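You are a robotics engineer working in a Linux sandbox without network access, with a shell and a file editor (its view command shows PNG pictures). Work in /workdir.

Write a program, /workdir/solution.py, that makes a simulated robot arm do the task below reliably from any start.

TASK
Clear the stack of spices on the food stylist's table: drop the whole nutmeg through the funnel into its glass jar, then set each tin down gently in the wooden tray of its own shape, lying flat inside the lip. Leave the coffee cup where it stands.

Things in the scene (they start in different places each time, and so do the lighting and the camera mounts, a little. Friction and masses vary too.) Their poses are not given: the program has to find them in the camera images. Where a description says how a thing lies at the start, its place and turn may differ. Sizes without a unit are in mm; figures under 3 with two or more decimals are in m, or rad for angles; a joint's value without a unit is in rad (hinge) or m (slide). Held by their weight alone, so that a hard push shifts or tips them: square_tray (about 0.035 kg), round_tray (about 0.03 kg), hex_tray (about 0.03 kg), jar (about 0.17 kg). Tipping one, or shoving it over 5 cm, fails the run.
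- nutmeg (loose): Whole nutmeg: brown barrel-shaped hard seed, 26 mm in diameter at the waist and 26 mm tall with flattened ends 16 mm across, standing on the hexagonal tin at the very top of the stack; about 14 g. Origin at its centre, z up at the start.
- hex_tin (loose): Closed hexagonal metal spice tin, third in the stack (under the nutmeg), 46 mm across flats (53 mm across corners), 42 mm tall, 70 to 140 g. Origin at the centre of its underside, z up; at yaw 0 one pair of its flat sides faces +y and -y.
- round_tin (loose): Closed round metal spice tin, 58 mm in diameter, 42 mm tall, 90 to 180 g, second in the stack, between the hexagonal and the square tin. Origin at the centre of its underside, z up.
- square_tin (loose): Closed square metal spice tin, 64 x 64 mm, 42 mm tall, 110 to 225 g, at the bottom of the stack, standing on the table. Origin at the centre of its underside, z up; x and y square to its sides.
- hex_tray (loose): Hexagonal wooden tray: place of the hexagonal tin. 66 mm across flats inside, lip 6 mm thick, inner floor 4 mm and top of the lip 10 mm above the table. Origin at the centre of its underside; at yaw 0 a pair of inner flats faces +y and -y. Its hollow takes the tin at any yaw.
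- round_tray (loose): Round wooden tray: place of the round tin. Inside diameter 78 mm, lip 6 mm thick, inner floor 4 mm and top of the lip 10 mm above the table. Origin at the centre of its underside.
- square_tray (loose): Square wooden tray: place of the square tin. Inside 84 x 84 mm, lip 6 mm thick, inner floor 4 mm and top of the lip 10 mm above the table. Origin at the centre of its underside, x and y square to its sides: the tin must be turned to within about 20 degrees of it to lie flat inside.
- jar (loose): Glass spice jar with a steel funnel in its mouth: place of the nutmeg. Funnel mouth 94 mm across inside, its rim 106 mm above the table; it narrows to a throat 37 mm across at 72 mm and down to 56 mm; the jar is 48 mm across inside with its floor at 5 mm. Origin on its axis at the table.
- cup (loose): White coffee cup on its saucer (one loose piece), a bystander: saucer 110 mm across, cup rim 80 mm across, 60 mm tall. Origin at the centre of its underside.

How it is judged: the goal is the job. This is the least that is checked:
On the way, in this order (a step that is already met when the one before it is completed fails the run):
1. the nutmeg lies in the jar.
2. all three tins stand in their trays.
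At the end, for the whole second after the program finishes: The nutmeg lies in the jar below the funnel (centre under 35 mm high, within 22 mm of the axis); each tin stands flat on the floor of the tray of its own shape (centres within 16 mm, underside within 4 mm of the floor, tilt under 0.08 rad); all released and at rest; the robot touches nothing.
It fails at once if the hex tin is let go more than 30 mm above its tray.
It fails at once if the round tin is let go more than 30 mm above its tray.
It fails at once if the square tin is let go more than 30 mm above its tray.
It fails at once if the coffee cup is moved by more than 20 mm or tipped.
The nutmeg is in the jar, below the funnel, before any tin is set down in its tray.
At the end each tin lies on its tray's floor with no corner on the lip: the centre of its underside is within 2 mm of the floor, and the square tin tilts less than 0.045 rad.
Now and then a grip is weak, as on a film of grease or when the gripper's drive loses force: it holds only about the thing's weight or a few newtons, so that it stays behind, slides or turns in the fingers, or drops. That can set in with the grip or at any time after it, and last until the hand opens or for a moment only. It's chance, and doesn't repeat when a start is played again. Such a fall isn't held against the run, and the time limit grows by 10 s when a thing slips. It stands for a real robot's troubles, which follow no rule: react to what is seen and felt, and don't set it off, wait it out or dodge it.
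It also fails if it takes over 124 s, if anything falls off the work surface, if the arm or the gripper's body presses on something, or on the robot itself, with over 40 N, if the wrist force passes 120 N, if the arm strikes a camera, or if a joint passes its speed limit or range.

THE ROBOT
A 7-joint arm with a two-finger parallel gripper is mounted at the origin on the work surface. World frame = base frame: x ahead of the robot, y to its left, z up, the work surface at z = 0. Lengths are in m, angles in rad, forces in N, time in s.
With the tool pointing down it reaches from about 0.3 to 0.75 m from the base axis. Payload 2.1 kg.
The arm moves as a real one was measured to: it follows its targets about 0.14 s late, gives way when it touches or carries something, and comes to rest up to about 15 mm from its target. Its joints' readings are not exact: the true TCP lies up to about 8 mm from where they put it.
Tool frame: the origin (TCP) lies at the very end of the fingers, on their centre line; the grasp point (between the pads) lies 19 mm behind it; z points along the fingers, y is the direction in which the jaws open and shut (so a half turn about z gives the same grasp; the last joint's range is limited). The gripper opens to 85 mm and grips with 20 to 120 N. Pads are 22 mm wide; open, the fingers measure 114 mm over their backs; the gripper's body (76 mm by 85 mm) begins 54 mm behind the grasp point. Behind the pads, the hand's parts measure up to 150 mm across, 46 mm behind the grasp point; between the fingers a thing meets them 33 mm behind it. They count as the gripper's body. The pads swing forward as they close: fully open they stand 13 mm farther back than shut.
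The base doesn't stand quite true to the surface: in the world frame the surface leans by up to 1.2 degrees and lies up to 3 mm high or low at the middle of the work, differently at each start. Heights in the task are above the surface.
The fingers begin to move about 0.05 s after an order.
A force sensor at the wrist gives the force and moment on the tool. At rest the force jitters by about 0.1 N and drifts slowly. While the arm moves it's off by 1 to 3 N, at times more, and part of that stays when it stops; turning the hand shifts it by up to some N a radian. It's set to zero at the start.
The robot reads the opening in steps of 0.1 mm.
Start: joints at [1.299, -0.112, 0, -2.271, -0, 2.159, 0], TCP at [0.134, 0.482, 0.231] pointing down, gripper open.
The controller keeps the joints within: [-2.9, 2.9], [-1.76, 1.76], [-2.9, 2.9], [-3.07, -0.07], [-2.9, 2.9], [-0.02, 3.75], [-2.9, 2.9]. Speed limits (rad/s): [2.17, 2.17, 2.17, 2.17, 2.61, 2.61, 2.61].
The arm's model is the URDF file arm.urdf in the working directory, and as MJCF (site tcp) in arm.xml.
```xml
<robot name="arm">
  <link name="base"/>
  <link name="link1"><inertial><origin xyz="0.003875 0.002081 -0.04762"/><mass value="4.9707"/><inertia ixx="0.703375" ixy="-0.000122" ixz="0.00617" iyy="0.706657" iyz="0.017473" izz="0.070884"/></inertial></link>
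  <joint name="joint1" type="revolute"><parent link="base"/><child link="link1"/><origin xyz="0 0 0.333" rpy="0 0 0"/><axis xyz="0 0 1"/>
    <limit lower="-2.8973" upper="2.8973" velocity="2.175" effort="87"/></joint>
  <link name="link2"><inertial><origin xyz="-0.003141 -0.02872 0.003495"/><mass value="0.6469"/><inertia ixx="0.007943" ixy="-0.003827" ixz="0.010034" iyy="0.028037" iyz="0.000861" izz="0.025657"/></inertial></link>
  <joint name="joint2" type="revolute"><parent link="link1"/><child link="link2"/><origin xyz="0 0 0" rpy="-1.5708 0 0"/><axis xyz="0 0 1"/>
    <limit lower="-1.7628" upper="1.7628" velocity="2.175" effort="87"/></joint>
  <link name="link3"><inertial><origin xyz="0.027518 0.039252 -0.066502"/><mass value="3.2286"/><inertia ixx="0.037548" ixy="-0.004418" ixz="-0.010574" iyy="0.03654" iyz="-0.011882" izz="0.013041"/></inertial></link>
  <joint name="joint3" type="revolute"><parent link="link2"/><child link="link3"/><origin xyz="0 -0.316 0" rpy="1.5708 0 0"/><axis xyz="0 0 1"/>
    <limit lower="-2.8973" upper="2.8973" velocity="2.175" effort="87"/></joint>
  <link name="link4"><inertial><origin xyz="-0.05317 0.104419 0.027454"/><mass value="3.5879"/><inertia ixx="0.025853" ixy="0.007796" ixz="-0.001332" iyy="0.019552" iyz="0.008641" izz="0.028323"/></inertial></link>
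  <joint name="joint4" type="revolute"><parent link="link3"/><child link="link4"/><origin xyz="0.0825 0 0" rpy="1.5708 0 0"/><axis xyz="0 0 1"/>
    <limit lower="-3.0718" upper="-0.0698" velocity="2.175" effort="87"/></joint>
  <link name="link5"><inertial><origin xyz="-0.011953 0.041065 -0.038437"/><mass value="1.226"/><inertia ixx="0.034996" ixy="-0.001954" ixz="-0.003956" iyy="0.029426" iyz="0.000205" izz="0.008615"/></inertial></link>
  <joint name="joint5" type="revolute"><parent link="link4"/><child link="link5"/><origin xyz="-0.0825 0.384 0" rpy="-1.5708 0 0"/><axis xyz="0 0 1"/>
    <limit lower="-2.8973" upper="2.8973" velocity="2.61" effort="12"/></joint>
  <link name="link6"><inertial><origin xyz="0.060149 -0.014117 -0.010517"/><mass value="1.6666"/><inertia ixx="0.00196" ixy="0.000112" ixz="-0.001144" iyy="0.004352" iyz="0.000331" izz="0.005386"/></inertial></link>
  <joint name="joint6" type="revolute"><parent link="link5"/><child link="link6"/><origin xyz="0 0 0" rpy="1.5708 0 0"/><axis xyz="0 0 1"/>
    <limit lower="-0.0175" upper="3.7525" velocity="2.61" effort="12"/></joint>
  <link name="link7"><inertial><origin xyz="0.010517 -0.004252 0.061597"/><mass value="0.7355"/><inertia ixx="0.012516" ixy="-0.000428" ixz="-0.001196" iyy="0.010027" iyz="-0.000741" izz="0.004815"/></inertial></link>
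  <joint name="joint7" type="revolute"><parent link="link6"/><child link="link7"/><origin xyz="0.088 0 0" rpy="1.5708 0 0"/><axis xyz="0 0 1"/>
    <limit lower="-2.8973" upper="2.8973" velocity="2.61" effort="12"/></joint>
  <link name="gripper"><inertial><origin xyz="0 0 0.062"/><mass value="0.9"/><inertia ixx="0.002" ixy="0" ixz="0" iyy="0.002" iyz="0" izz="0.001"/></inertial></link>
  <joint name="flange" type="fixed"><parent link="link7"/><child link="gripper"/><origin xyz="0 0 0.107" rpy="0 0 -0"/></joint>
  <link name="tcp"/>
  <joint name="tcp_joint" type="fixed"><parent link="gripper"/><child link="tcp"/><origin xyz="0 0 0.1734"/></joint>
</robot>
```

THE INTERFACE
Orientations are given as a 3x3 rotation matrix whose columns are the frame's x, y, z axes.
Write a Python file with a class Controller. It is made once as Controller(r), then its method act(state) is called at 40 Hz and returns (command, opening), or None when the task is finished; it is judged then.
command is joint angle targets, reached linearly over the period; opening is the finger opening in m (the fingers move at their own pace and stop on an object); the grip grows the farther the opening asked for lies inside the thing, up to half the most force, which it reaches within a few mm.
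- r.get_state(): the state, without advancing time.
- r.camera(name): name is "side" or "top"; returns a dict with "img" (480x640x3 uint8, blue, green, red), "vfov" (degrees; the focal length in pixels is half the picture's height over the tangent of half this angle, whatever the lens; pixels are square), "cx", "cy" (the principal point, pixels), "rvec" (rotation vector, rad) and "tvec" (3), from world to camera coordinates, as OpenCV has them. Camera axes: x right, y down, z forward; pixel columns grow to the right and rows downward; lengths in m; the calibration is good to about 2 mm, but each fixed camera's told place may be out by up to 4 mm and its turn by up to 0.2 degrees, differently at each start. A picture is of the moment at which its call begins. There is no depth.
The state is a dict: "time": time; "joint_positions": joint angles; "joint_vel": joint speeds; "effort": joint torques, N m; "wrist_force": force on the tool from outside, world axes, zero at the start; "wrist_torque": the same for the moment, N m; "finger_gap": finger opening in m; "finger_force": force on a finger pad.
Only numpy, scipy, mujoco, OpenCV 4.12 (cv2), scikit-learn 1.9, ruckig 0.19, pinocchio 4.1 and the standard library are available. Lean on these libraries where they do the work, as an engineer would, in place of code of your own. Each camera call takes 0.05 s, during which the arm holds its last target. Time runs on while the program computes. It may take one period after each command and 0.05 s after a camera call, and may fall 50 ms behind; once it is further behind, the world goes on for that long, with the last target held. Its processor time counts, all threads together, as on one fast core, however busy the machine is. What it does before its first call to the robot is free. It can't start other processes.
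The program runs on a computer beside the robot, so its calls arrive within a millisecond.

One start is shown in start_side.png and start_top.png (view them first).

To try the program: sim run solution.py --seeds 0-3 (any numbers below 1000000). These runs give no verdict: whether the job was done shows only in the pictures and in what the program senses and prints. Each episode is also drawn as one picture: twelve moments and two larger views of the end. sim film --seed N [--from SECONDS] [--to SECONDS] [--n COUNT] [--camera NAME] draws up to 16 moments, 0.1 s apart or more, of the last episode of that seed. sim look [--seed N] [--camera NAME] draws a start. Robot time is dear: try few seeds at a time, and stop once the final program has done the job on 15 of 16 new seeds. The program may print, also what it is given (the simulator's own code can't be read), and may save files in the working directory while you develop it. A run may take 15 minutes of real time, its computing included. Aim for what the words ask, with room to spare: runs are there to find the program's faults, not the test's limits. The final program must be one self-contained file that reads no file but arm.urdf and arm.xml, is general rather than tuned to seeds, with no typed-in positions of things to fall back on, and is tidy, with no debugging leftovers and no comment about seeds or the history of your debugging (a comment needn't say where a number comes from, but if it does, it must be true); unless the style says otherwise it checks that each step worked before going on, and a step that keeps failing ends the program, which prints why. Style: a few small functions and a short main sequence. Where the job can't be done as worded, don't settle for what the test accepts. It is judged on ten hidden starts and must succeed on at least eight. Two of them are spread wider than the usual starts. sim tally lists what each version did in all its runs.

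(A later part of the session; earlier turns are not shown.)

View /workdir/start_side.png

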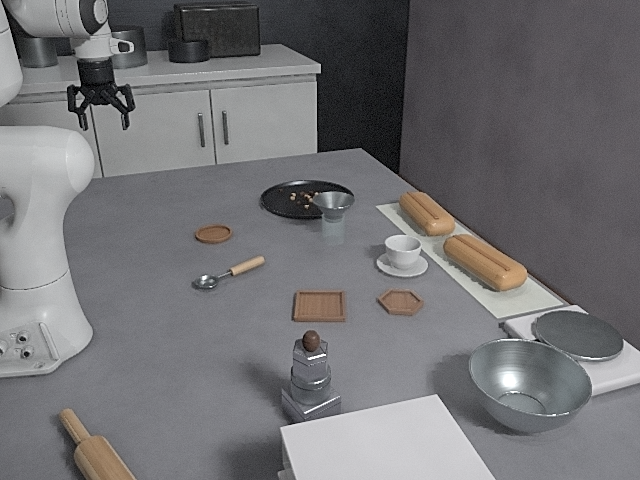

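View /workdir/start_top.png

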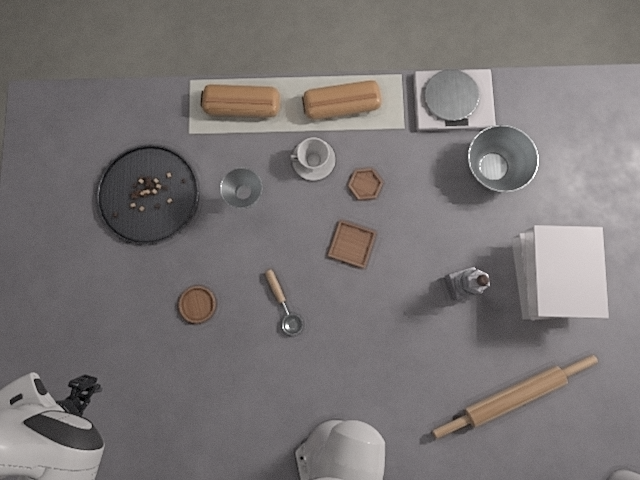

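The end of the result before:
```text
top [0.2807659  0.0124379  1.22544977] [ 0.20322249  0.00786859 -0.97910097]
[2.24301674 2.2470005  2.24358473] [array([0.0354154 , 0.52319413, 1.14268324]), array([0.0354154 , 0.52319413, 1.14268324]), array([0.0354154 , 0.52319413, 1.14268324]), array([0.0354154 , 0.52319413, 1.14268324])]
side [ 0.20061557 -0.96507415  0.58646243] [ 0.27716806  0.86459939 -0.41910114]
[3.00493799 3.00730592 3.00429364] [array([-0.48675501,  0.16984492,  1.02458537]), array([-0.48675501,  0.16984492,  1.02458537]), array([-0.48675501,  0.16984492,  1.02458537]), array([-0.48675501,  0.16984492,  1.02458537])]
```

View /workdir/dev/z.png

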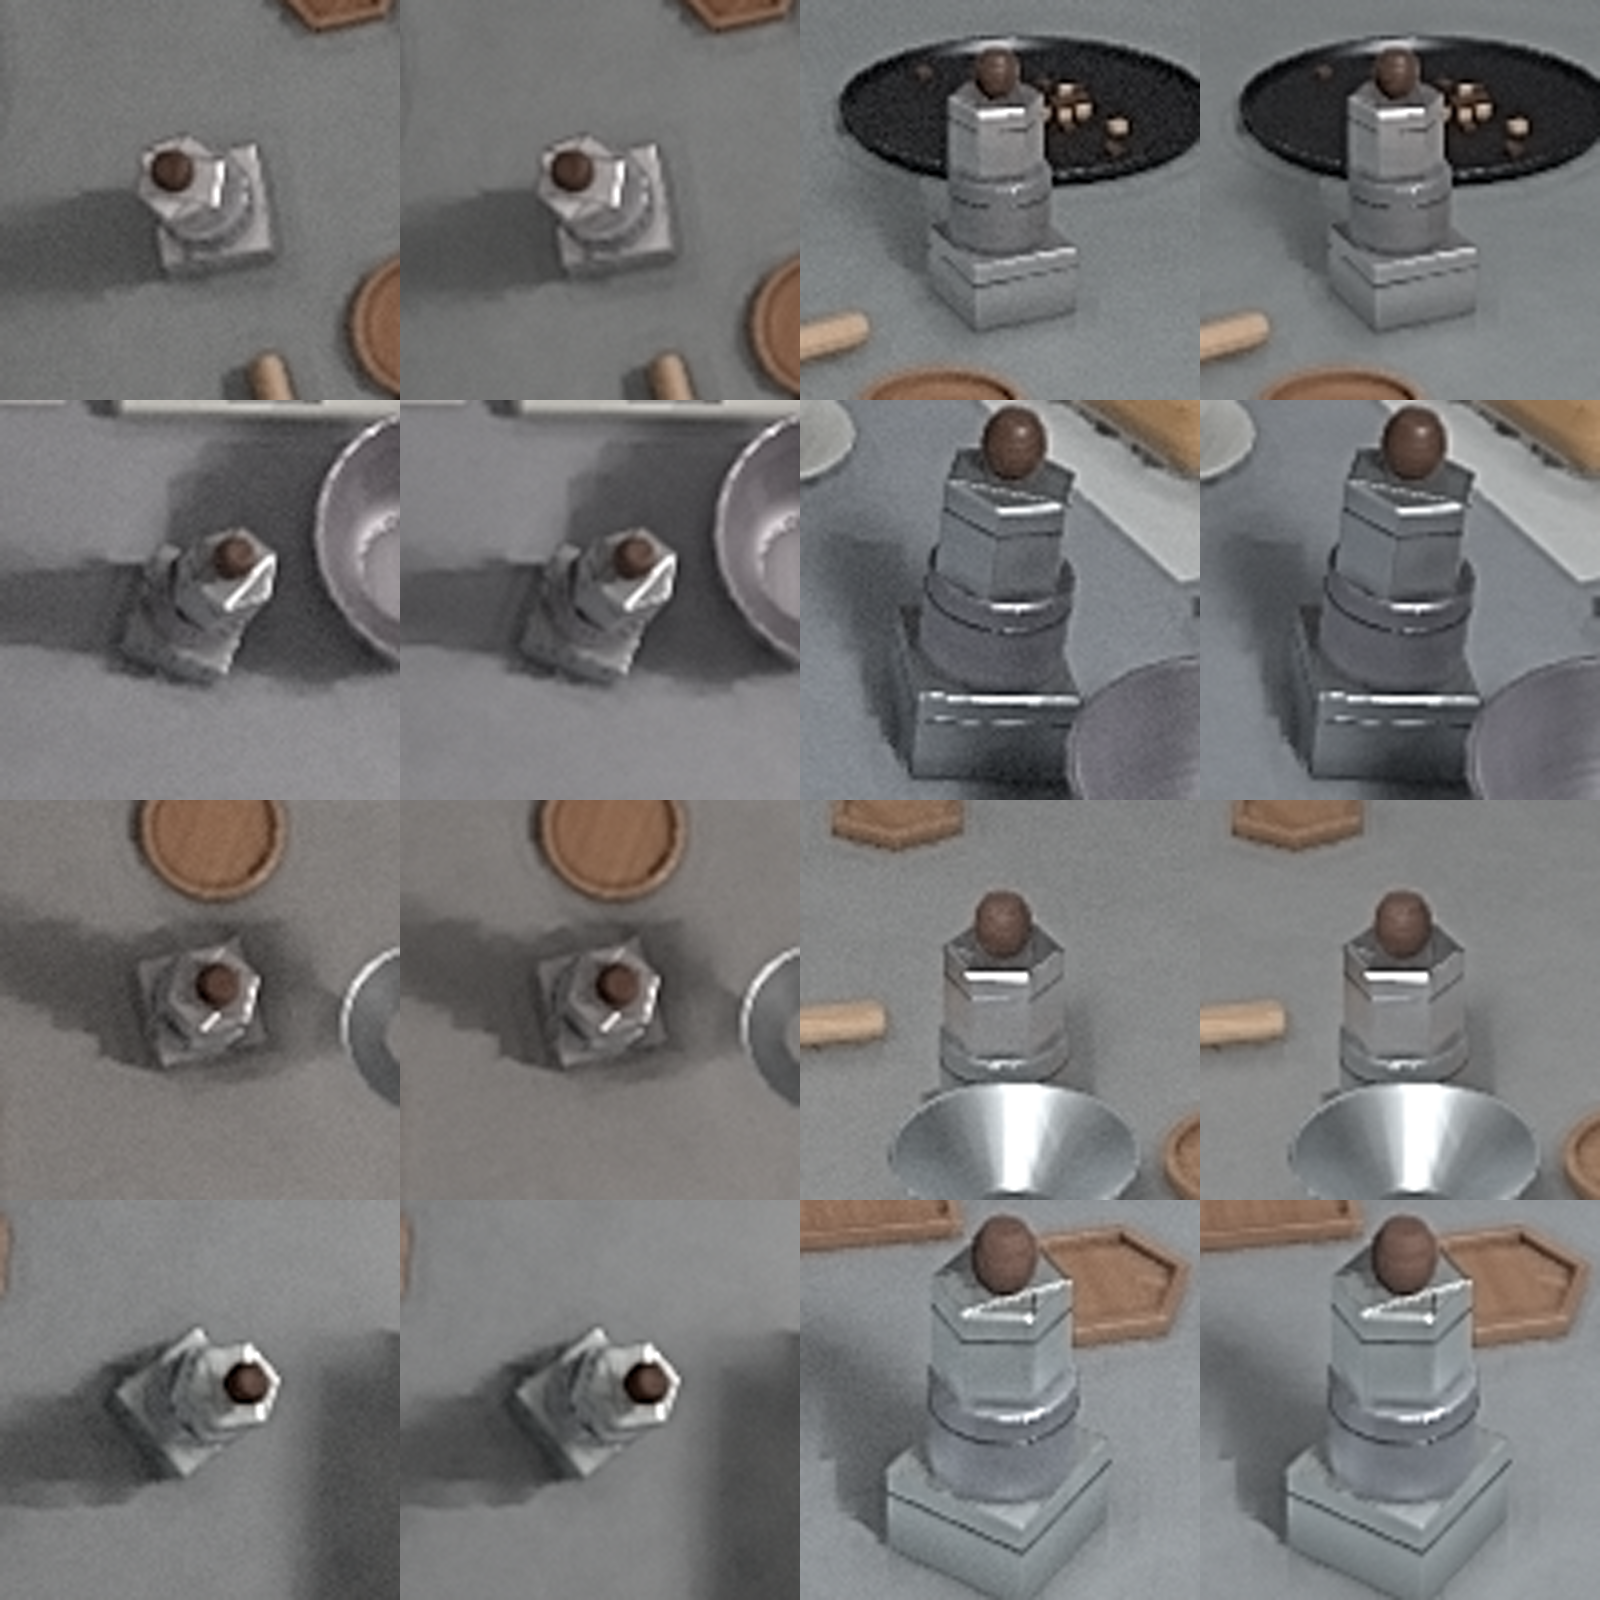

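```bash
cd /workdir; cat > dev/exp1.py <<'E'
import pickle, time, os, numpy as np, mujoco
from scipy.spatial.transform import Rotation as Rot
m=mujoco.MjModel.from_xml_path('arm.xml'); d=mujoco.MjData(m)
def fk(q):
    d.qpos[:]=q; mujoco.mj_kinematics(m,d); mujoco.mj_comPos(m,d)
    return d.site_xpos[0].copy(), d.site_xmat[0].reshape(3,3).copy()
def ik(p,R,q):
    q=q.copy();J=np.zeros((6,7))
    for _ in range(30):
        pp,RR=fk(q); mujoco.mj_jacSite(m,d,J[:3],J[3:],0)
        e=np.r_[p-pp,Rot.from_matrix(R@RR.T).as_rotvec()]
        f=[0,1,3,4,5,6]; q[f]+=np.clip(np.linalg.solve(J[:,f].T@J[:,f]+1e-5*np.eye(6),J[:,f].T@e),-.3,.3)
    return q
def ori(p,turn,tilt):
    az=np.arctan2(p[1],p[0])
    return (Rot.from_euler('z',az)*Rot.from_euler('y',-tilt)*Rot.from_euler('z',turn)*Rot.from_euler('x',np.pi)).as_matrix()
class Controller:
    def __init__(s,r):
        s.r=r; s.g=s.run(); s.log=[]; s.shots=[]; s.I=np.zeros(7); s.hist=[]
    def act(s,st):
        s.st=st
        return next(s.g,None)
    def step(s,q,ki):
        s.hist.append(q)
        ref=s.hist[max(0,len(s.hist)-7)]
        s.I+=ki*.025*(ref-s.st['joint_positions'])
        s.log.append((s.st,q,s.I.copy()))
        return q+s.I,0.0
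    def run(s):
        q=s.st['joint_positions'].copy(); q[2]=0
        print(fk(q))
        k=0
        for p,turn,tilt in [((.45,.28,.2),0,0),((.45,.28,.2),0,.6),((.62,.15,.2),0,.6),((.42,0,.2),0,.6),((.42,0,.2),0,0),((.62,-.15,.2),0,0),((.62,-.15,.2),0,.6),((.45,-.25,.2),0,.6),((.45,-.25,.2),1.57,.6),((.45,-.25,.2),1.57,0)]:
            p=np.array(p); q1=ik(p,ori(p,turn,tilt),q); ki=0 if k<2 else 3
            n=int(max(1.,np.abs(q1-q).max()*1.6)*40)
            for t in np.arange(1,n+1)/n: yield s.step(q+(q1-q)*t**3*(10-15*t+6*t*t),ki)
            q=q1; es=[]
            for i in range(40):
                yield s.step(q,ki)
                if i%8==7: es.append(np.round(1e3*(fk(s.st['joint_positions'])[0]-p),1))
            print(k,*es,s.st['wrist_force'].round(1)); k+=1
            s.shots.append((s.st,{n:s.r.camera(n) for n in('top','side')}))
        pickle.dump((s.log,s.shots),open('/workdir/dev/data/e%d.pkl'%time.time_ns(),'wb'))
E
time sim run dev/exp1.py --seeds 0-2; ls dev/data/e* pics
```

```text
seed 0: ran (26.17 s)
  peaks (forces smoothed over 0.04 s; joint_speed as a share of its limit): {'wrist_N': 4.5, 'joint_speed': 0.64}
  printed:
    (array([0.13428743, 0.48182048, 0.23135507]), array([[ 2.68523730e-01,  9.63273069e-01,  4.42717299e-06],
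           [ 9.63273069e-01, -2.68523730e-01,  4.24120007e-05],
           [ 4.20431391e-05, -7.12405212e-06, -9.99999999e-01]]))
    0 [-1.4 -7.2 -2.9] [-3.5 -3.8 -2.9] [-3.5 -3.7 -2.9] [-3.5 -3.7 -2.9] [-3.5 -3.7 -2.9] [ 1.7 -1.  -0.2]
    1 [ 5.4  2.2 -7.8] [ 5.5  2.3 -7.6] [ 5.5  2.3 -7.6] [ 5.5  2.3 -7.6] [ 5.5  2.3 -7.6] [ 1.4 -1.2  1.5]
    2 [ 11.   -2.4 -14.3] [ 10.7   3.8 -10.5] [11.7  4.2 -1.7] [6.2 2.5 1.6] [ 0.4 -0.2  1. ] [ 1.8 -2.1  2. ]
    3 [18.4  0.2 50.1] [14.2  0.3 35.5] [ 9.9  0.3 17.1] [9.2 0.3 9.3] [9.9 0.3 9.3] [ 1.6 -2.8  1.8]
    4 [ 9.1 -1.4 -5.8] [ 8.5 -1.4 -5.9] [ 7.5 -1.4 -4.1] [ 2.9 -1.2 -1. ] [-1.4 -0.4  1.1] [ 2.1 -2.5 -0.8]
    5 [ 13.7  -7.8 -15.5] [13.5 -1.7  3.6] [4.1 0.7 6.6] [-2.   2.2  1. ] [-2.6  1.3 -2.2] [ 2.  -3.1 -0.1]
    6 [-8.1  1.7  1.7] [-8.   1.7  1.8] [-6.3  1.5  3.9] [-3.7  0.9  4.8] [-1.   0.3  1.9] [ 2.  -2.9  1.7]
    7 [-15.1  10.5   1.5] [-12.9  10.5   3.5] [-7.   6.7  5.6] [-1.3  2.6  1.9] [ 1.6 -0.1 -2. ] [ 1.4 -3.4  1.7]
    8 [0.2 0.6 0.2] [-0.1  0.2  0.2] [-0.4 -0.3  0.1] [-0.4 -0.4  0.2] [-0.4 -0.4  0.2] [ 0.9 -0.1 -0.1]
    9 [ 6.5 -3.4 -5. ] [ 6.2 -3.2 -4.5] [ 5.9 -3.1 -0.8] [ 2.9 -1.4  1.4] [-1.   0.7  1.2] [ 0.1 -0.1  0.2]
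seed 1: ran (26.17 s)
  peaks (forces smoothed over 0.04 s; joint_speed as a share of its limit): {'wrist_N': 4.48, 'joint_speed': 0.64}
  printed:
    (array([0.1342742 , 0.48182852, 0.23133741]), array([[ 2.68450081e-01,  9.63293597e-01,  3.19209643e-06],
           [ 9.63293595e-01, -2.68450081e-01,  6.14424673e-05],
           [ 6.00440538e-05, -1.34193093e-05, -9.99999998e-01]]))
    0 [-1.4 -7.2 -3. ] [-3.5 -3.8 -2.9] [-3.5 -3.7 -2.9] [-3.5 -3.7 -2.9] [-3.5 -3.7 -2.9] [-1.1 -0.2  0.3]
    1 [ 5.4  2.2 -7.8] [ 5.5  2.3 -7.6] [ 5.5  2.3 -7.6] [ 5.5  2.3 -7.6] [ 5.5  2.3 -7.6] [-1.8 -0.4 -0.8]
    2 [ 11.1  -2.4 -14.2] [ 10.7   3.8 -10.5] [11.7  4.2 -1.7] [6.2 2.5 1.6] [ 0.4 -0.2  1. ] [-2.2 -0.2 -0.8]
    3 [18.4  0.2 50.1] [14.2  0.3 35.5] [ 9.9  0.3 17.1] [9.1 0.3 9.3] [9.9 0.3 9.4] [-2.7  0.  -1. ]
    4 [ 9.1 -1.4 -5.8] [ 8.6 -1.5 -5.9] [ 7.5 -1.4 -4.1] [ 2.9 -1.2 -1. ] [-1.4 -0.4  1.1] [-2.3 -0.1 -0.1]
    5 [ 13.7  -7.8 -15.5] [13.5 -1.7  3.6] [4.1 0.7 6.7] [-2.   2.1  1. ] [-2.6  1.4 -2.2] [-2.3  0.4 -0.6]
    6 [-8.1  1.7  1.7] [-8.   1.8  1.9] [-6.3  1.5  3.8] [-3.7  0.9  4.9] [-1.   0.3  1.9] [-3.3  0.3 -0.9]
    7 [-15.1  10.5   1.4] [-12.9  10.5   3.5] [-7.   6.8  5.5] [-1.3  2.6  1.9] [ 1.6 -0.1 -2. ] [-3.5  1.1 -1. ]
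    8 [0.2 0.6 0.2] [-0.1  0.2  0.2] [-0.4 -0.3  0.2] [-0.4 -0.4  0.2] [-0.4 -0.4  0.2] [-1.2  0.2  0.9]
    9 [ 6.5 -3.4 -5. ] [ 6.2 -3.3 -4.5] [ 5.9 -3.1 -0.8] [ 3.  -1.5  1.4] [-0.9  0.7  1.2] [ 0.3 -0.1 -0.3]
seed 2: ran (26.17 s)
  peaks (forces smoothed over 0.04 s; joint_speed as a share of its limit): {'wrist_N': 4.5, 'joint_speed': 0.64}
  printed:
    (array([0.13426675, 0.48184997, 0.23134914]), array([[ 2.68416159e-01,  9.63303049e-01,  3.96066223e-05],
           [ 9.63303044e-01, -2.68416161e-01,  9.99773983e-05],
           [ 1.06939590e-04,  1.13176306e-05, -9.99999994e-01]]))
    0 [-1.5 -7.2 -3. ] [-3.5 -3.8 -2.9] [-3.5 -3.7 -2.9] [-3.5 -3.8 -2.9] [-3.5 -3.7 -2.9] [-0.3 -0.4  0. ]
    1 [ 5.4  2.2 -7.8] [ 5.5  2.3 -7.6] [ 5.5  2.3 -7.6] [ 5.5  2.3 -7.6] [ 5.5  2.3 -7.6] [-0.1 -0.4 -0.1]
    2 [ 11.   -2.4 -14.3] [ 10.7   3.9 -10.5] [11.7  4.2 -1.7] [6.2 2.5 1.6] [ 0.4 -0.3  0.9] [-0.5 -0.8  0.6]
    3 [18.4  0.2 50.1] [14.2  0.3 35.5] [ 9.9  0.3 17.1] [9.2 0.3 9.3] [9.9 0.3 9.4] [-0.7 -0.7 -0.1]
    4 [ 9.1 -1.4 -5.8] [ 8.5 -1.4 -5.9] [ 7.5 -1.4 -4.1] [ 2.9 -1.2 -1. ] [-1.5 -0.4  1.1] [-1.1 -0.5 -0.1]
    5 [ 13.8  -7.8 -15.4] [13.4 -1.7  3.5] [4.1 0.7 6.6] [-2.   2.1  1. ] [-2.6  1.3 -2.2] [-0.9 -0.8 -0.3]
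    6 [-8.1  1.7  1.7] [-8.   1.8  1.8] [-6.3  1.5  3.9] [-3.7  0.9  4.9] [-1.   0.3  1.9] [-0.8 -0.7 -0.2]
    7 [-15.1  10.5   1.4] [-12.8  10.5   3.5] [-7.   6.8  5.6] [-1.2  2.6  1.9] [ 1.6 -0.1 -2. ] [-1.  -0.2 -0.6]
    8 [0.2 0.6 0.2] [-0.1  0.1  0.2] [-0.4 -0.3  0.2] [-0.4 -0.4  0.2] [-0.4 -0.4  0.2] [-0.4 -0.1  0.4]
    9 [ 6.5 -3.5 -5. ] [ 6.2 -3.3 -4.5] [ 5.9 -3.1 -0.9] [ 2.9 -1.4  1.4] [-0.9  0.7  1.2] [ 0.1 -0.  -0.1]
seed 0 drawn, picture: /workdir/pics/film_35_0.png
seed 1 drawn, picture: /workdir/pics/film_35_1.png
seed 2 drawn, picture: /workdir/pics/film_35_2.png
3 run
dev/data/e1799217458588821357.pkl
dev/data/e1799217458609726346.pkl
dev/data/e1799217461697331124.pkl

pics:
film_35_0.png
film_35_1.png
film_35_2.png
look_1.png

real	0m46.786s
user	0m0.038s
sys	0m0.027s
```

```bash
cd /workdir; cat > dev/a1.py <<'E'
import pickle,glob,numpy as np,cv2,sys
sys.path.insert(0,'dev'); from exp1 import fk
fs=sorted(glob.glob('dev/data/e*'))
log,shots=pickle.load(open(fs[0],'rb'))
t=np.array([l[0]['time'] for l in log]);q=np.array([l[0]['joint_positions'] for l in log]);v=np.array([l[0]['joint_vel'] for l in log]);u=np.array([l[1]+l[2] for l in log])
a=np.gradient(v,axis=0)/.025
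W=np.full((7*200,1800,3),255,'u1')
for j in range(7):
    e=u[:-1,j]-q[1:,j];vv=v[1:,j];m=np.abs(vv)>.03
    if m.sum()>10:
        A=np.c_[vv,np.sign(vv),a[1:,j],np.ones(len(vv))][m];c=np.linalg.lstsq(A,e[m],rcond=None)[0];print(j,c.round(4),np.std(A@c-e[m]).round(4))
        r=e-c[0]*vv
    else: r=e
    for y,col in((r*4000,(0,0,255)),(vv*80,(255,0,0)),(r*0,(0,0,0))):
        cv2.polylines(W,[np.c_[np.arange(len(y))*1.8,j*200+100-np.clip(y,-100,100)].astype('i4')],0,col)
cv2.imwrite('dev/p.png',W)
rows=[]
for n in('top','side'):
    r=[]
    for st,c in shots:
        c=c[n];p,R=fk(st['joint_positions']);f=240/np.tan(np.radians(c['vfov']/2))
        x=cv2.Rodrigues(c['rvec'])[0]@p+c['tvec'];uv=x[:2]/x[2]*f+[c['cx'],c['cy']];u0=uv.astype(int)
        im=cv2.resize(np.pad(c['img'],((40,40),(40,40),(0,0)))[u0[1]:u0[1]+80,u0[0]:u0[0]+80],None,fx=5,fy=5,interpolation=cv2.INTER_CUBIC)
        cv2.circle(im,tuple(((uv-u0+40.5)*5).astype(int)),3,(0,0,255),-1);r.append(im)
    rows+= [np.hstack(r[:5]),np.hstack(r[5:])]
cv2.imwrite('dev/z.png',np.vstack(rows))
print(log[-1][0])
E
python dev/a1.py
```

View /workdir/dev/z.png

View /workdir/dev/p.png

View /workdir/pics/film_35_0.png

```text
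0 [ 0.1263  0.0208  0.0095 -0.0018] 0.0045
1 [ 0.1802  0.0277  0.0209 -0.0114] 0.0097
2 [0.1559 0.0023 0.0137 0.0119] 0.0079
3 [ 0.1753  0.027   0.011  -0.0099] 0.0227
5 [ 0.1237  0.0115  0.0048 -0.0028] 0.0134
6 [0.1474 0.0099 0.0061 0.0005] 0.0075
{'time': 24.75, 'joint_positions': array([-5.06143201e-01, -2.95408588e-02, -6.24682565e-04, -2.25706698e+00,
       -7.30727004e-06,  2.22194455e+00, -1.56973501e+00]), 'joint_vel': array([-0.00144561, -0.04115076,  0.00150864, -0.05141901, -0.00048857,
       -0.0004361 , -0.00167965]), 'effort': array([  0.1270386 , -30.40114878,  -0.846719  ,  21.51700769,
         0.68673895,   2.48005966,   0.38842097]), 'wrist_force': array([ 0.13665067, -0.27199022, -0.10423538]), 'wrist_torque': array([-0.01528738, -0.01404642,  0.01500509]), 'finger_force': 0.0, 'finger_gap': 0.0}
```

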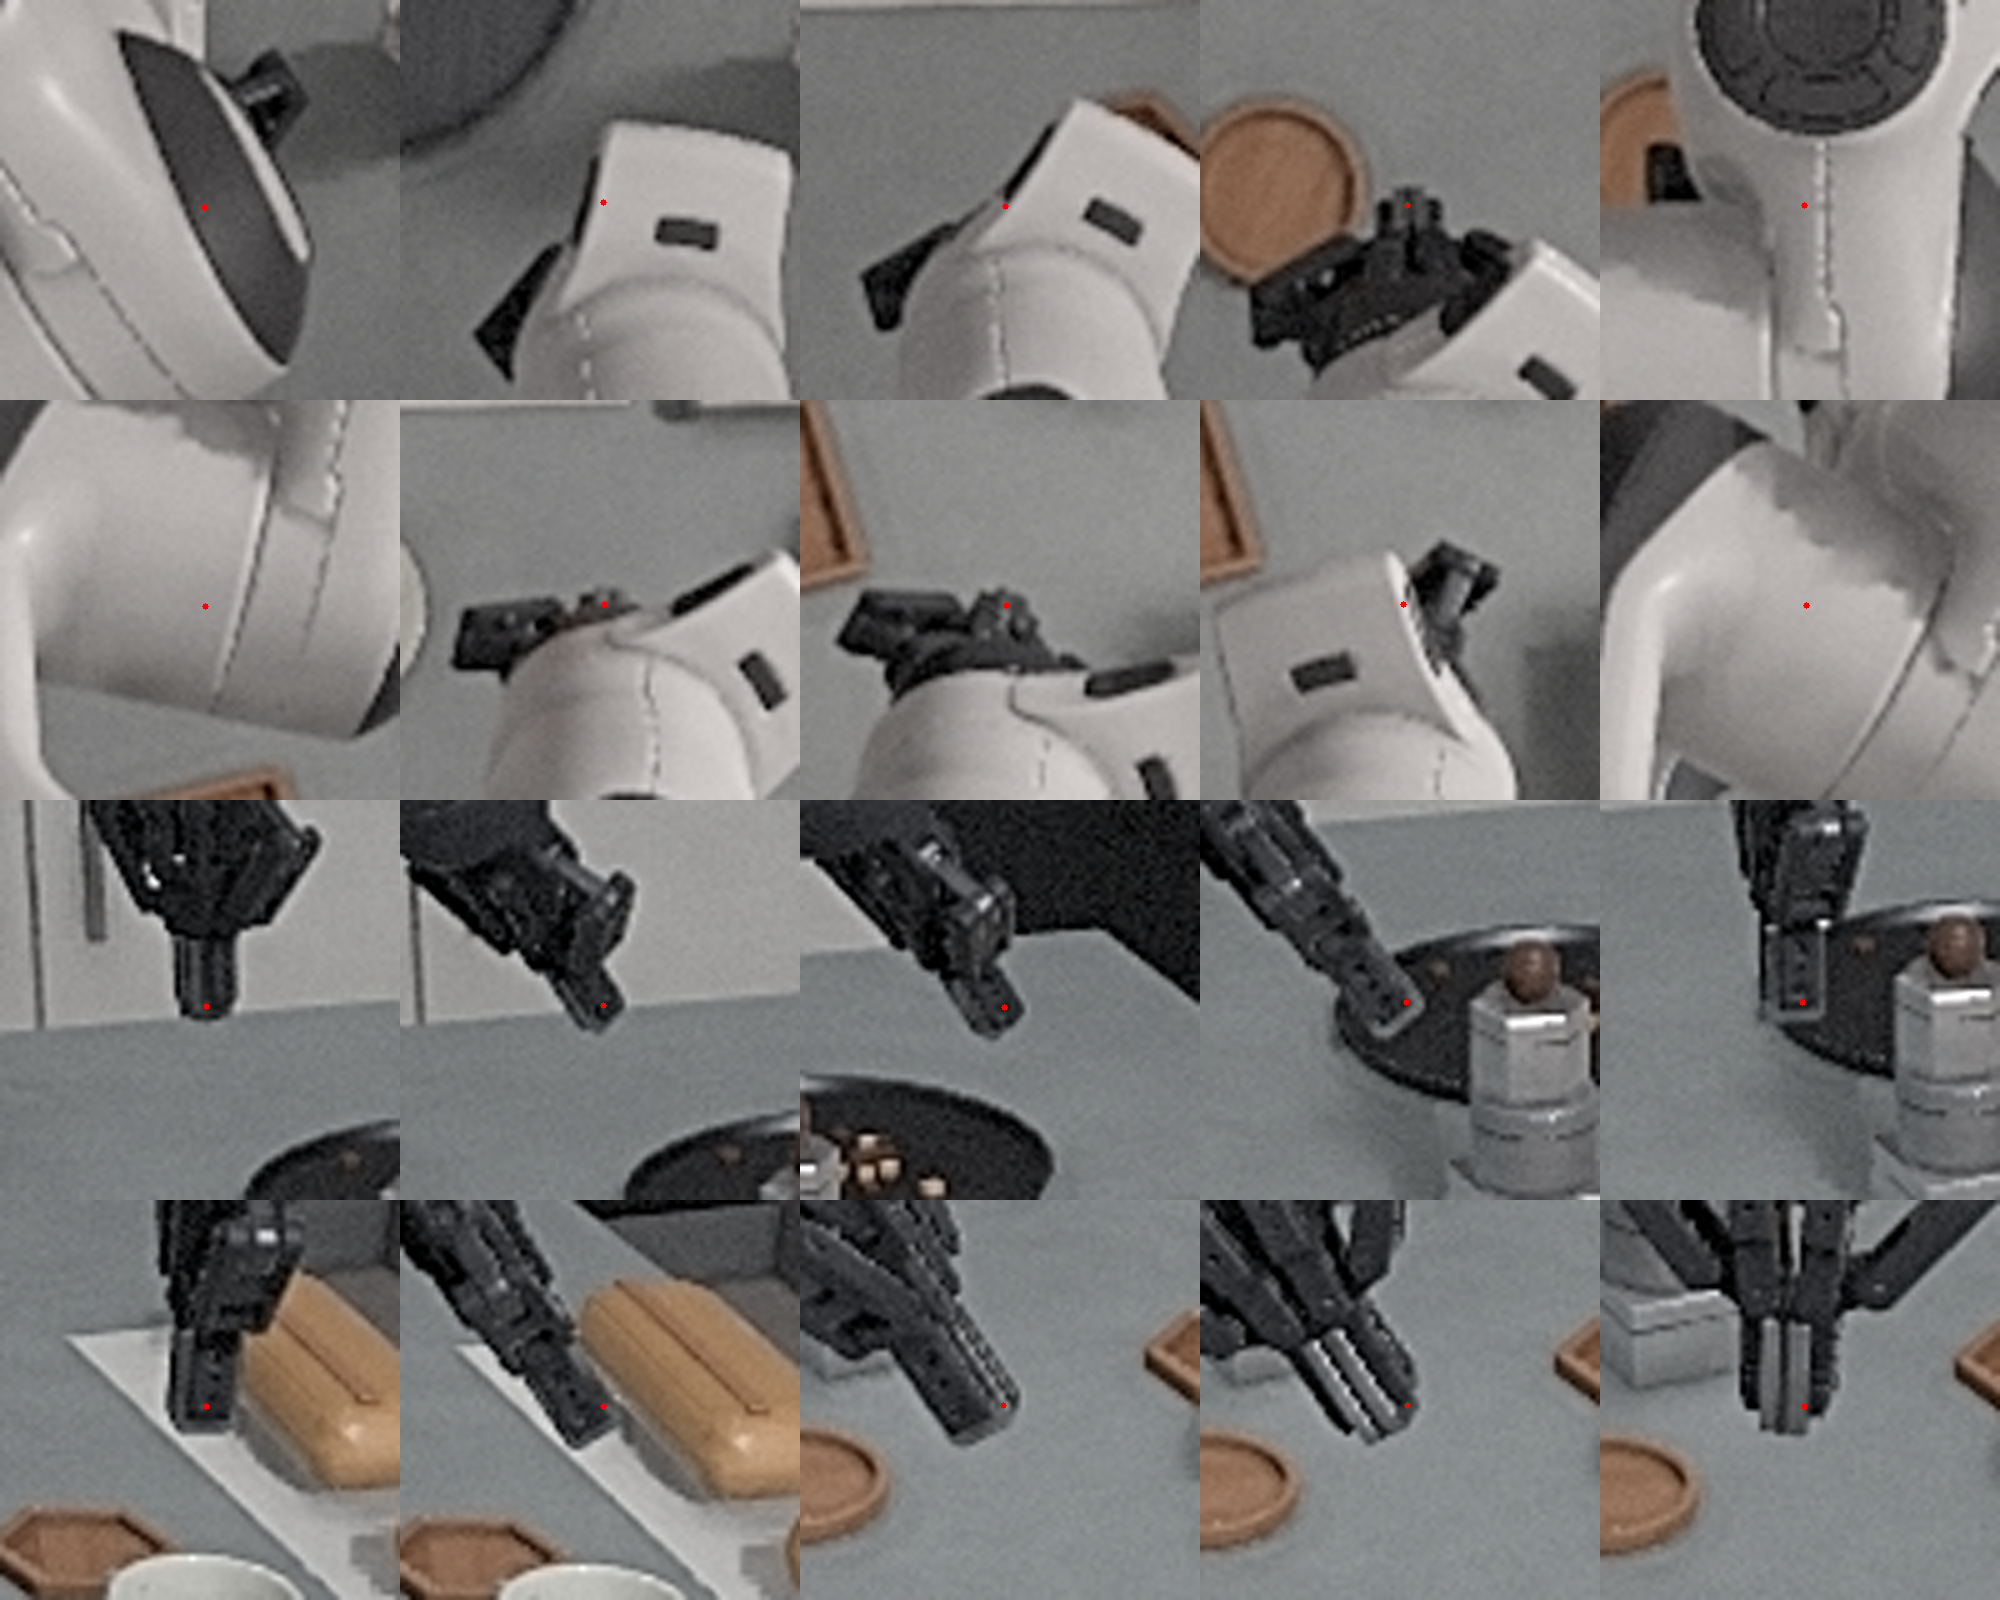

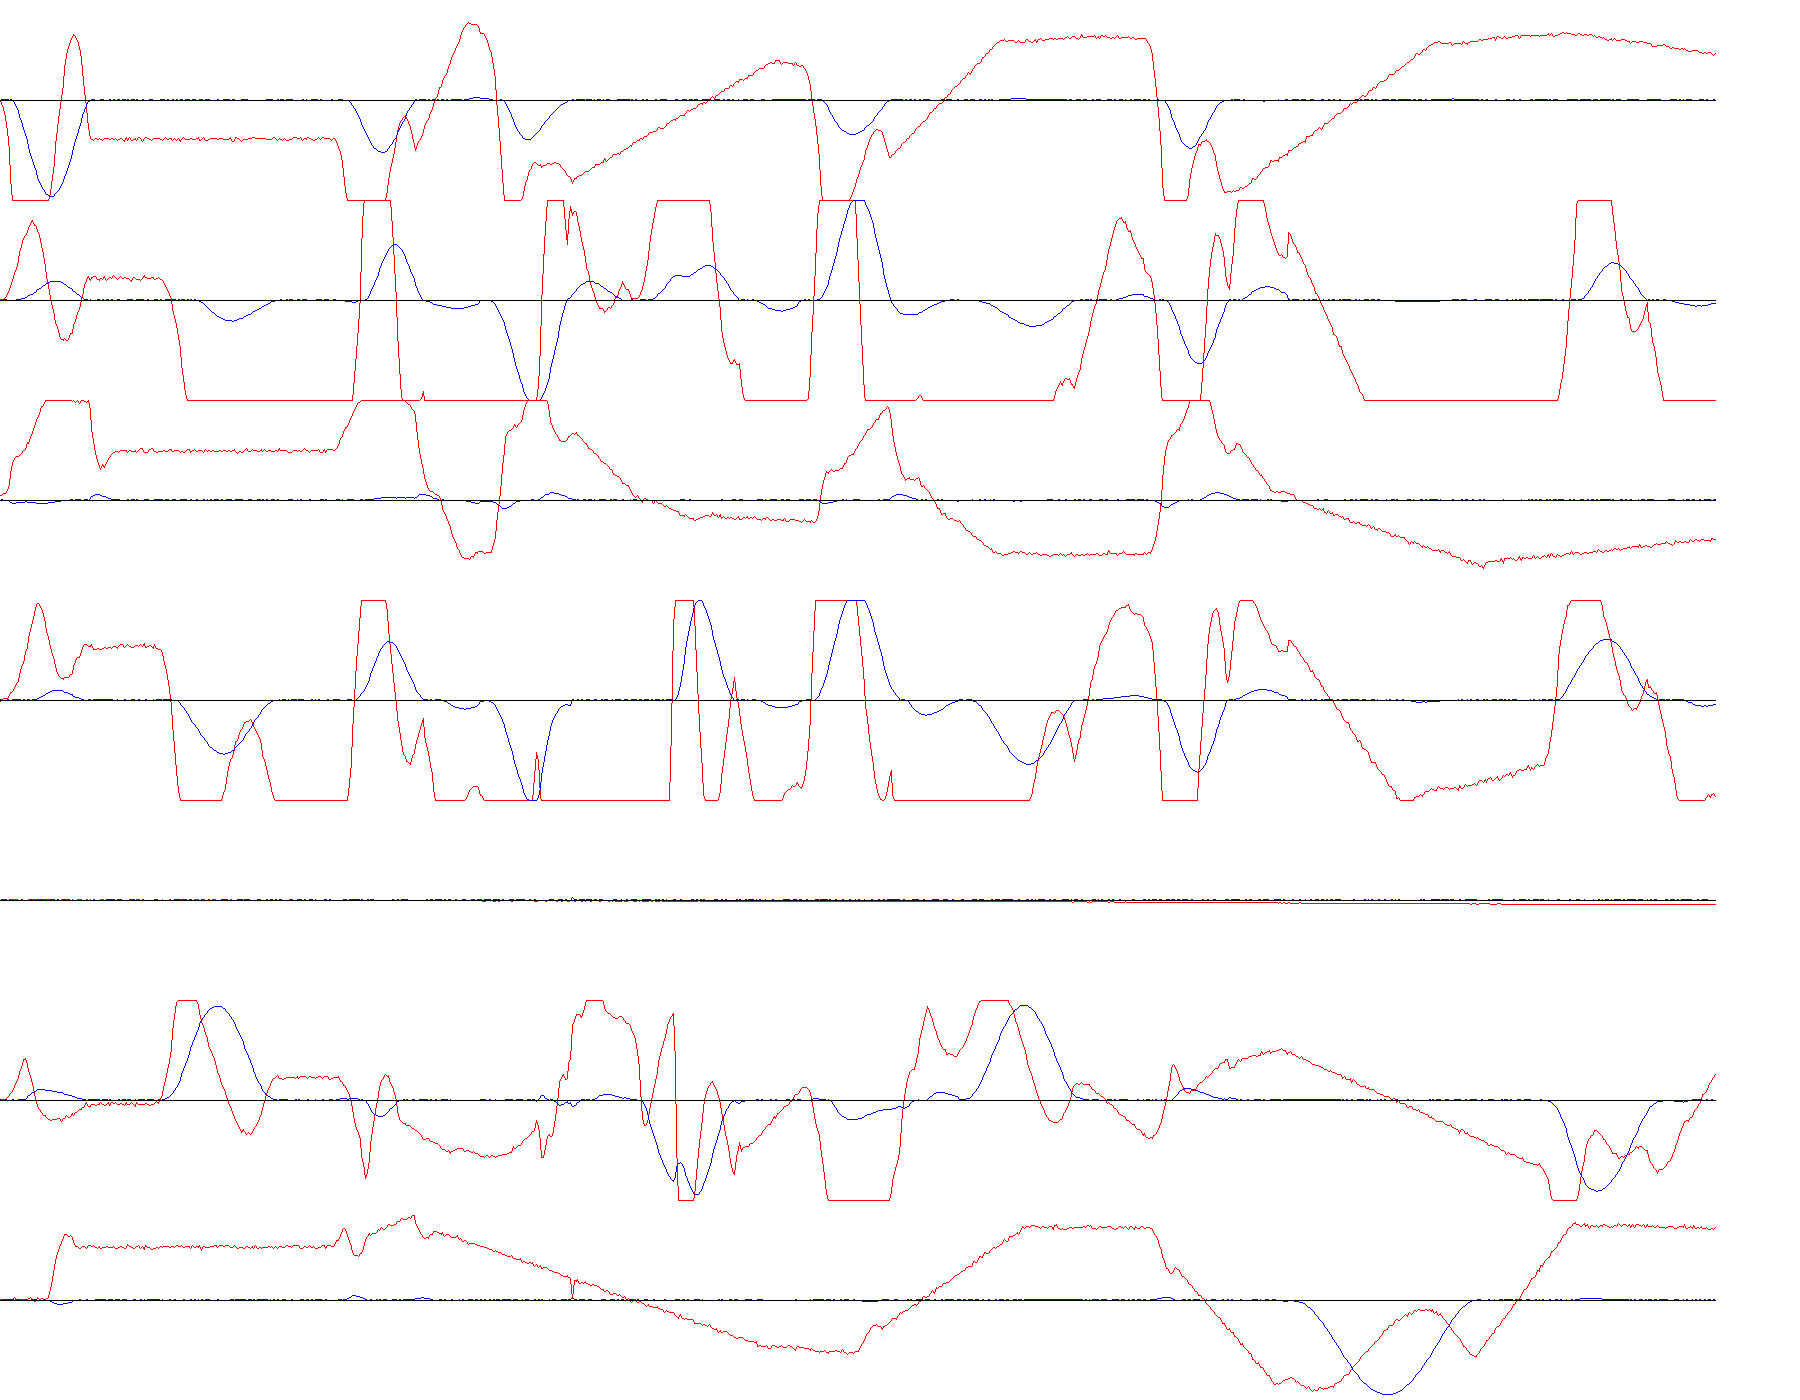

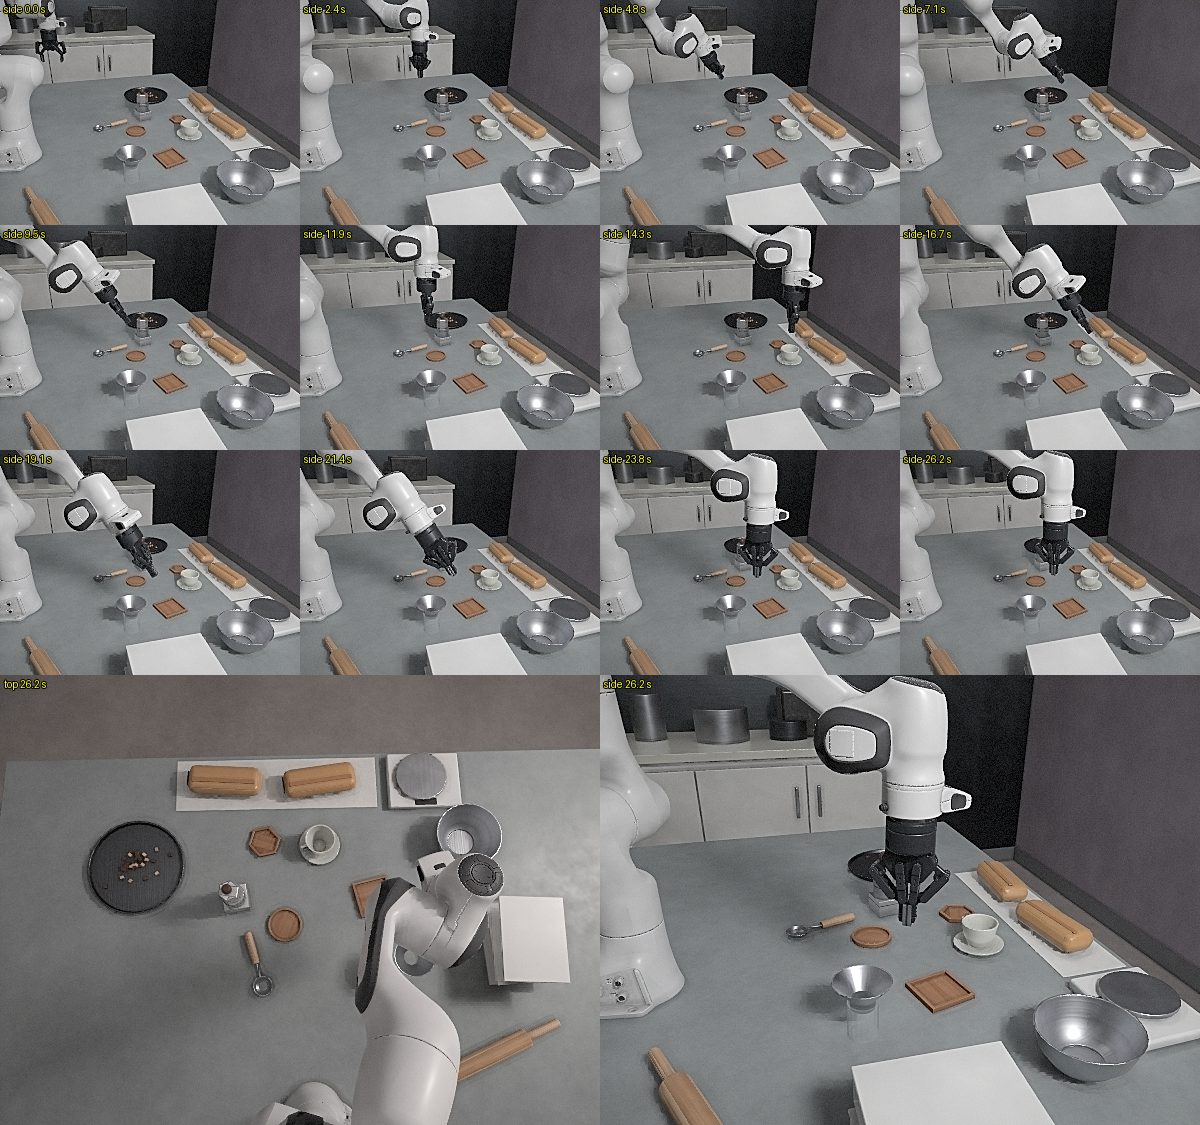

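```bash
cd /workdir; cat > dev/a2.py <<'E'
import pickle,glob,numpy as np,sys,mujoco
sys.path.insert(0,'dev'); from exp1 import *
np.set_printoptions(precision=3,suppress=True,linewidth=160)
log,shots=pickle.load(open(sorted(glob.glob('dev/data/e*'))[0],'rb'))
g=lambda k:np.array([l[0][k] for l in log])
t,q,v,tau=g('time'),g('joint_positions'),g('joint_vel'),g('effort');u=np.array([l[1]+l[2] for l in log])
print(q.min(0),q.max(0))
A=[];b=[];F=[]
a=np.gradient(v,axis=0)/.025
for i in range(2,len(t)-2):
    if t[i+1]-t[i-2]>.08 or q[i,3]<-2.85: continue
    d.qvel[:]=0;fk(q[i]);mujoco.mj_forward(m,d);G=d.qfrc_bias.copy()
    J=np.zeros((6,7));mujoco.mj_jacSite(m,d,J[:3],J[3:],0)
    mujoco.mj_jacBody(m,d,J[:3],J[3:],m.nbody-1)
    e=u[i-1]-q[i];du=(u[i-1]-u[i-2])/.025
    A.append(np.c_[np.diag(e),-np.diag(v[i]),J[:3].T@J[:3]@e,J[3:].T@J[3:]@e,-J[:3].T@J[:3]@v[i],-J[3:].T@J[3:]@v[i],-np.diag(du),np.eye(7)]);b.append(tau[i]-G)
    d.qvel[:]=v[i];d.qacc[:]=a[i];o=np.zeros(7);mujoco.mj_forward(m,d);d.qacc[:]=a[i];mujoco.mj_rne(m,d,1,o);F.append(np.r_[tau[i]-o-m.dof_armature*a[i],v[i]])
A=np.vstack(A);b=np.hstack(b);c=np.linalg.lstsq(A,b,rcond=None)[0];print(c[:7],c[7:14],c[14:18],c[18:25],c[25:],(A@c-b).reshape(-1,7).std(0),b.reshape(-1,7).std(0),sep='\n')
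F=np.array(F)
for j in range(7):
    k=abs(F[:,7+j])>.03
    if k.sum()>5:
        B=np.c_[np.sign(F[k,7+j]),F[k,7+j],np.ones(k.sum())];c=np.linalg.lstsq(B,F[k,j],rcond=None)[0];print(j,c,(B@c-F[k,j]).std())
E
python dev/a2.py
```

```text
[-0.512 -0.673 -0.025 -3.066 -0.     2.079 -1.578] [ 1.299  0.407  0.017 -1.715  0.     3.171  0.007]
[41.977 31.88  53.124 27.164 30.002 25.106 11.775]
[ 4.757  5.897  9.87   5.377 -1.534  1.996  0.879]
[341.676  12.894  35.747   1.996]
[ 2.246  1.042  0.722  0.995 80.302  0.751  0.639]
[-0.26   0.032 -0.228 -0.025  0.011 -0.007 -0.03 ]
[0.124 0.146 0.156 0.111 0.03  0.033 0.017]
[1.305 1.841 1.116 1.122 0.193 0.337 0.307]
0 [ 1.15  -0.764 -0.576] 0.37471120060016605
1 [ 1.536 -0.128 -1.072] 0.23659905851991664
2 [ 0.017  5.989 -0.002] 0.3663198610640695
3 [ 0.929 -0.026  0.378] 0.14236837699212168
5 [ 0.37  -0.063  0.068] 0.08790043398589331
6 [ 0.389 -0.06  -0.011] 0.014321571829739468
```

```bash
cd /workdir; cat > dev/model.py <<'E'
import pickle,glob,numpy as np,sys,mujoco
np.set_printoptions(precision=4,suppress=True,linewidth=160)
class Sim:
    def __init__(s,q,fr=(1.0,1.3,.7,1.,.5,.37,.39),delay=4,kx=400,bias=(0,0,0,0,0,0,0)):
        s.m=m=mujoco.MjModel.from_xml_path('arm.xml');m.opt.timestep=.0025;m.opt.gravity[:]=0;m.dof_frictionloss[:]=fr
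        m.dof_solimp[:,:2]=.999;m.dof_solref[:,0]=.005
        s.d=mujoco.MjData(m);s.d.qpos[:]=q;s.u=q.copy();s.buf=[q.copy()]*(delay+1);s.kx=kx;s.bias=np.array(bias);s.f=np.zeros(3)
    def step(s,u):
        m,d=s.m,s.d;J=np.zeros((6,7))
        for k in range(10):
            s.buf.append(s.u+(u-s.u)*(k+1)/10);s.buf.pop(0)
            mujoco.mj_step1(m,d);mujoco.mj_jacBody(m,d,J[:3],J[3:],m.nbody-1)
            K=np.diag([40,30,50,25,35,25,10])+J.T@np.diag([s.kx]*3+[15]*3)@J;D=np.diag([4,6,5,5,3,2,1])+J.T@np.diag([37]*3+[2]*3)@J
            d.qfrc_applied[:]=K@(s.buf[0]-d.qpos)-D@d.qvel+d.qfrc_bias+s.bias+J[:3].T@s.f;mujoco.mj_step2(m,d)
        s.u=u.copy();return d.qpos.copy(),d.qvel.copy()
if __name__=='__main__':
    from scipy.optimize import least_squares
    log,shots=pickle.load(open(sorted(glob.glob('dev/data/e*'))[0],'rb'))
    t=np.array([l[0]['time'] for l in log]);q=np.array([l[0]['joint_positions'] for l in log]);u=np.array([l[1]+l[2] for l in log])
    def res(x,delay):
        S=Sim(q[0],fr=np.abs(x[:7]),delay=delay,kx=x[7]*400,bias=x[8:]);E=[]
        for i in range(len(t)-1):
            for _ in range(round((t[i+1]-t[i])/.025)): qq,_=S.step(u[i])
            E.append(qq-q[i+1])
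        return np.array(E)
    x=np.r_[1,1.3,.7,1,.5,.37,.39,1,np.zeros(7)]
    for dl in(0,4,8,12):print(dl,np.sqrt((res(x,dl)**2).mean(0)))
    r=least_squares(lambda x:res(x+0,2).ravel()*1e3,x+.01,diff_step=.03,loss='soft_l1',max_nfev=6);print(r.x)
    for dl in(0,2,4,8,12):print(dl,np.sqrt((res(r.x,dl)**2).mean(0)))
E
time python dev/model.py
```

```text
0 [0.0136 0.03   0.008  0.0138 0.0011 0.0244 0.0056]
4 [0.012  0.029  0.008  0.0106 0.0011 0.023  0.0033]
8 [0.0106 0.0283 0.008  0.0079 0.0011 0.022  0.0017]
12 [0.0095 0.0279 0.0079 0.0066 0.0011 0.0217 0.0026]
[ 1.2956  1.3764  0.5412  0.9264  0.709   0.4582  0.4492  0.7334  0.4825  0.5411 -0.006   0.0253  0.0897  0.041  -0.0789]
0 [0.0041 0.0253 0.0047 0.0069 0.0002 0.0202 0.0066]
2 [0.0036 0.0251 0.0047 0.0059 0.0002 0.0193 0.0057]
4 [0.0034 0.025  0.0046 0.0054 0.0002 0.0185 0.005 ]
8 [0.0039 0.0251 0.0046 0.0063 0.0002 0.0176 0.0041]
12 [0.0053 0.0256 0.0046 0.009  0.0002 0.0173 0.0046]

real	0m42.601s
user	0m44.106s
sys	0m0.144s
```

```bash
cd /workdir; cat > dev/m2.py <<'E'
import sys;sys.path.insert(0,'dev')
from model import *
from scipy.optimize import least_squares
log,shots=pickle.load(open(sorted(glob.glob('dev/data/e*'))[0],'rb'))
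t=np.array([l[0]['time'] for l in log]);q=np.array([l[0]['joint_positions'] for l in log]);u=np.array([l[1]+l[2] for l in log])
def res(x,delay):
  E=[]
  for a,b in((0,7.),(11.9,24.7)):
    ii=np.where((t>=a)&(t<b))[0]
    S=Sim(q[ii[0]],fr=np.abs(x[:7]),delay=delay,kx=x[7]*400,bias=x[8:]-1)
    for i in ii:
        for _ in range(round((t[i+1]-t[i])/.025)): qq,_=S.step(u[i])
        E.append(qq-q[i+1])
  return np.array(E)
x=np.r_[1,1.3,.7,1,.5,.37,.39,1,np.ones(7)]
for dl in(4,8,12):print(dl,np.sqrt((res(x,dl)**2).mean(0)))
r=least_squares(lambda x:res(x+0,8).ravel()*1e3,x+.01,diff_step=.02,loss='soft_l1',max_nfev=10);print(r.x)
for dl in(4,8,12):print(dl,np.sqrt((res(r.x,dl)**2).mean(0)))
E
time python dev/m2.py
```

```text
4 [0.0129 0.0129 0.0085 0.0087 0.     0.0062 0.0038]
8 [0.0114 0.0122 0.0085 0.0062 0.     0.0033 0.0019]
12 [0.0103 0.012  0.0085 0.0053 0.     0.0032 0.0028]
[1.465  1.4791 0.3307 0.9978 0.5485 0.467  0.4054 0.9446 1.5989 1.869  1.1699 0.792  0.8844 0.9452 0.9817]
4 [0.0043 0.0055 0.0042 0.0056 0.     0.0056 0.0035]
8 [0.0029 0.0042 0.0042 0.0032 0.     0.0033 0.0016]
12 [0.0031 0.0043 0.0041 0.0039 0.     0.0042 0.0028]

real	1m3.538s
user	1m5.667s
sys	0m0.148s
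```

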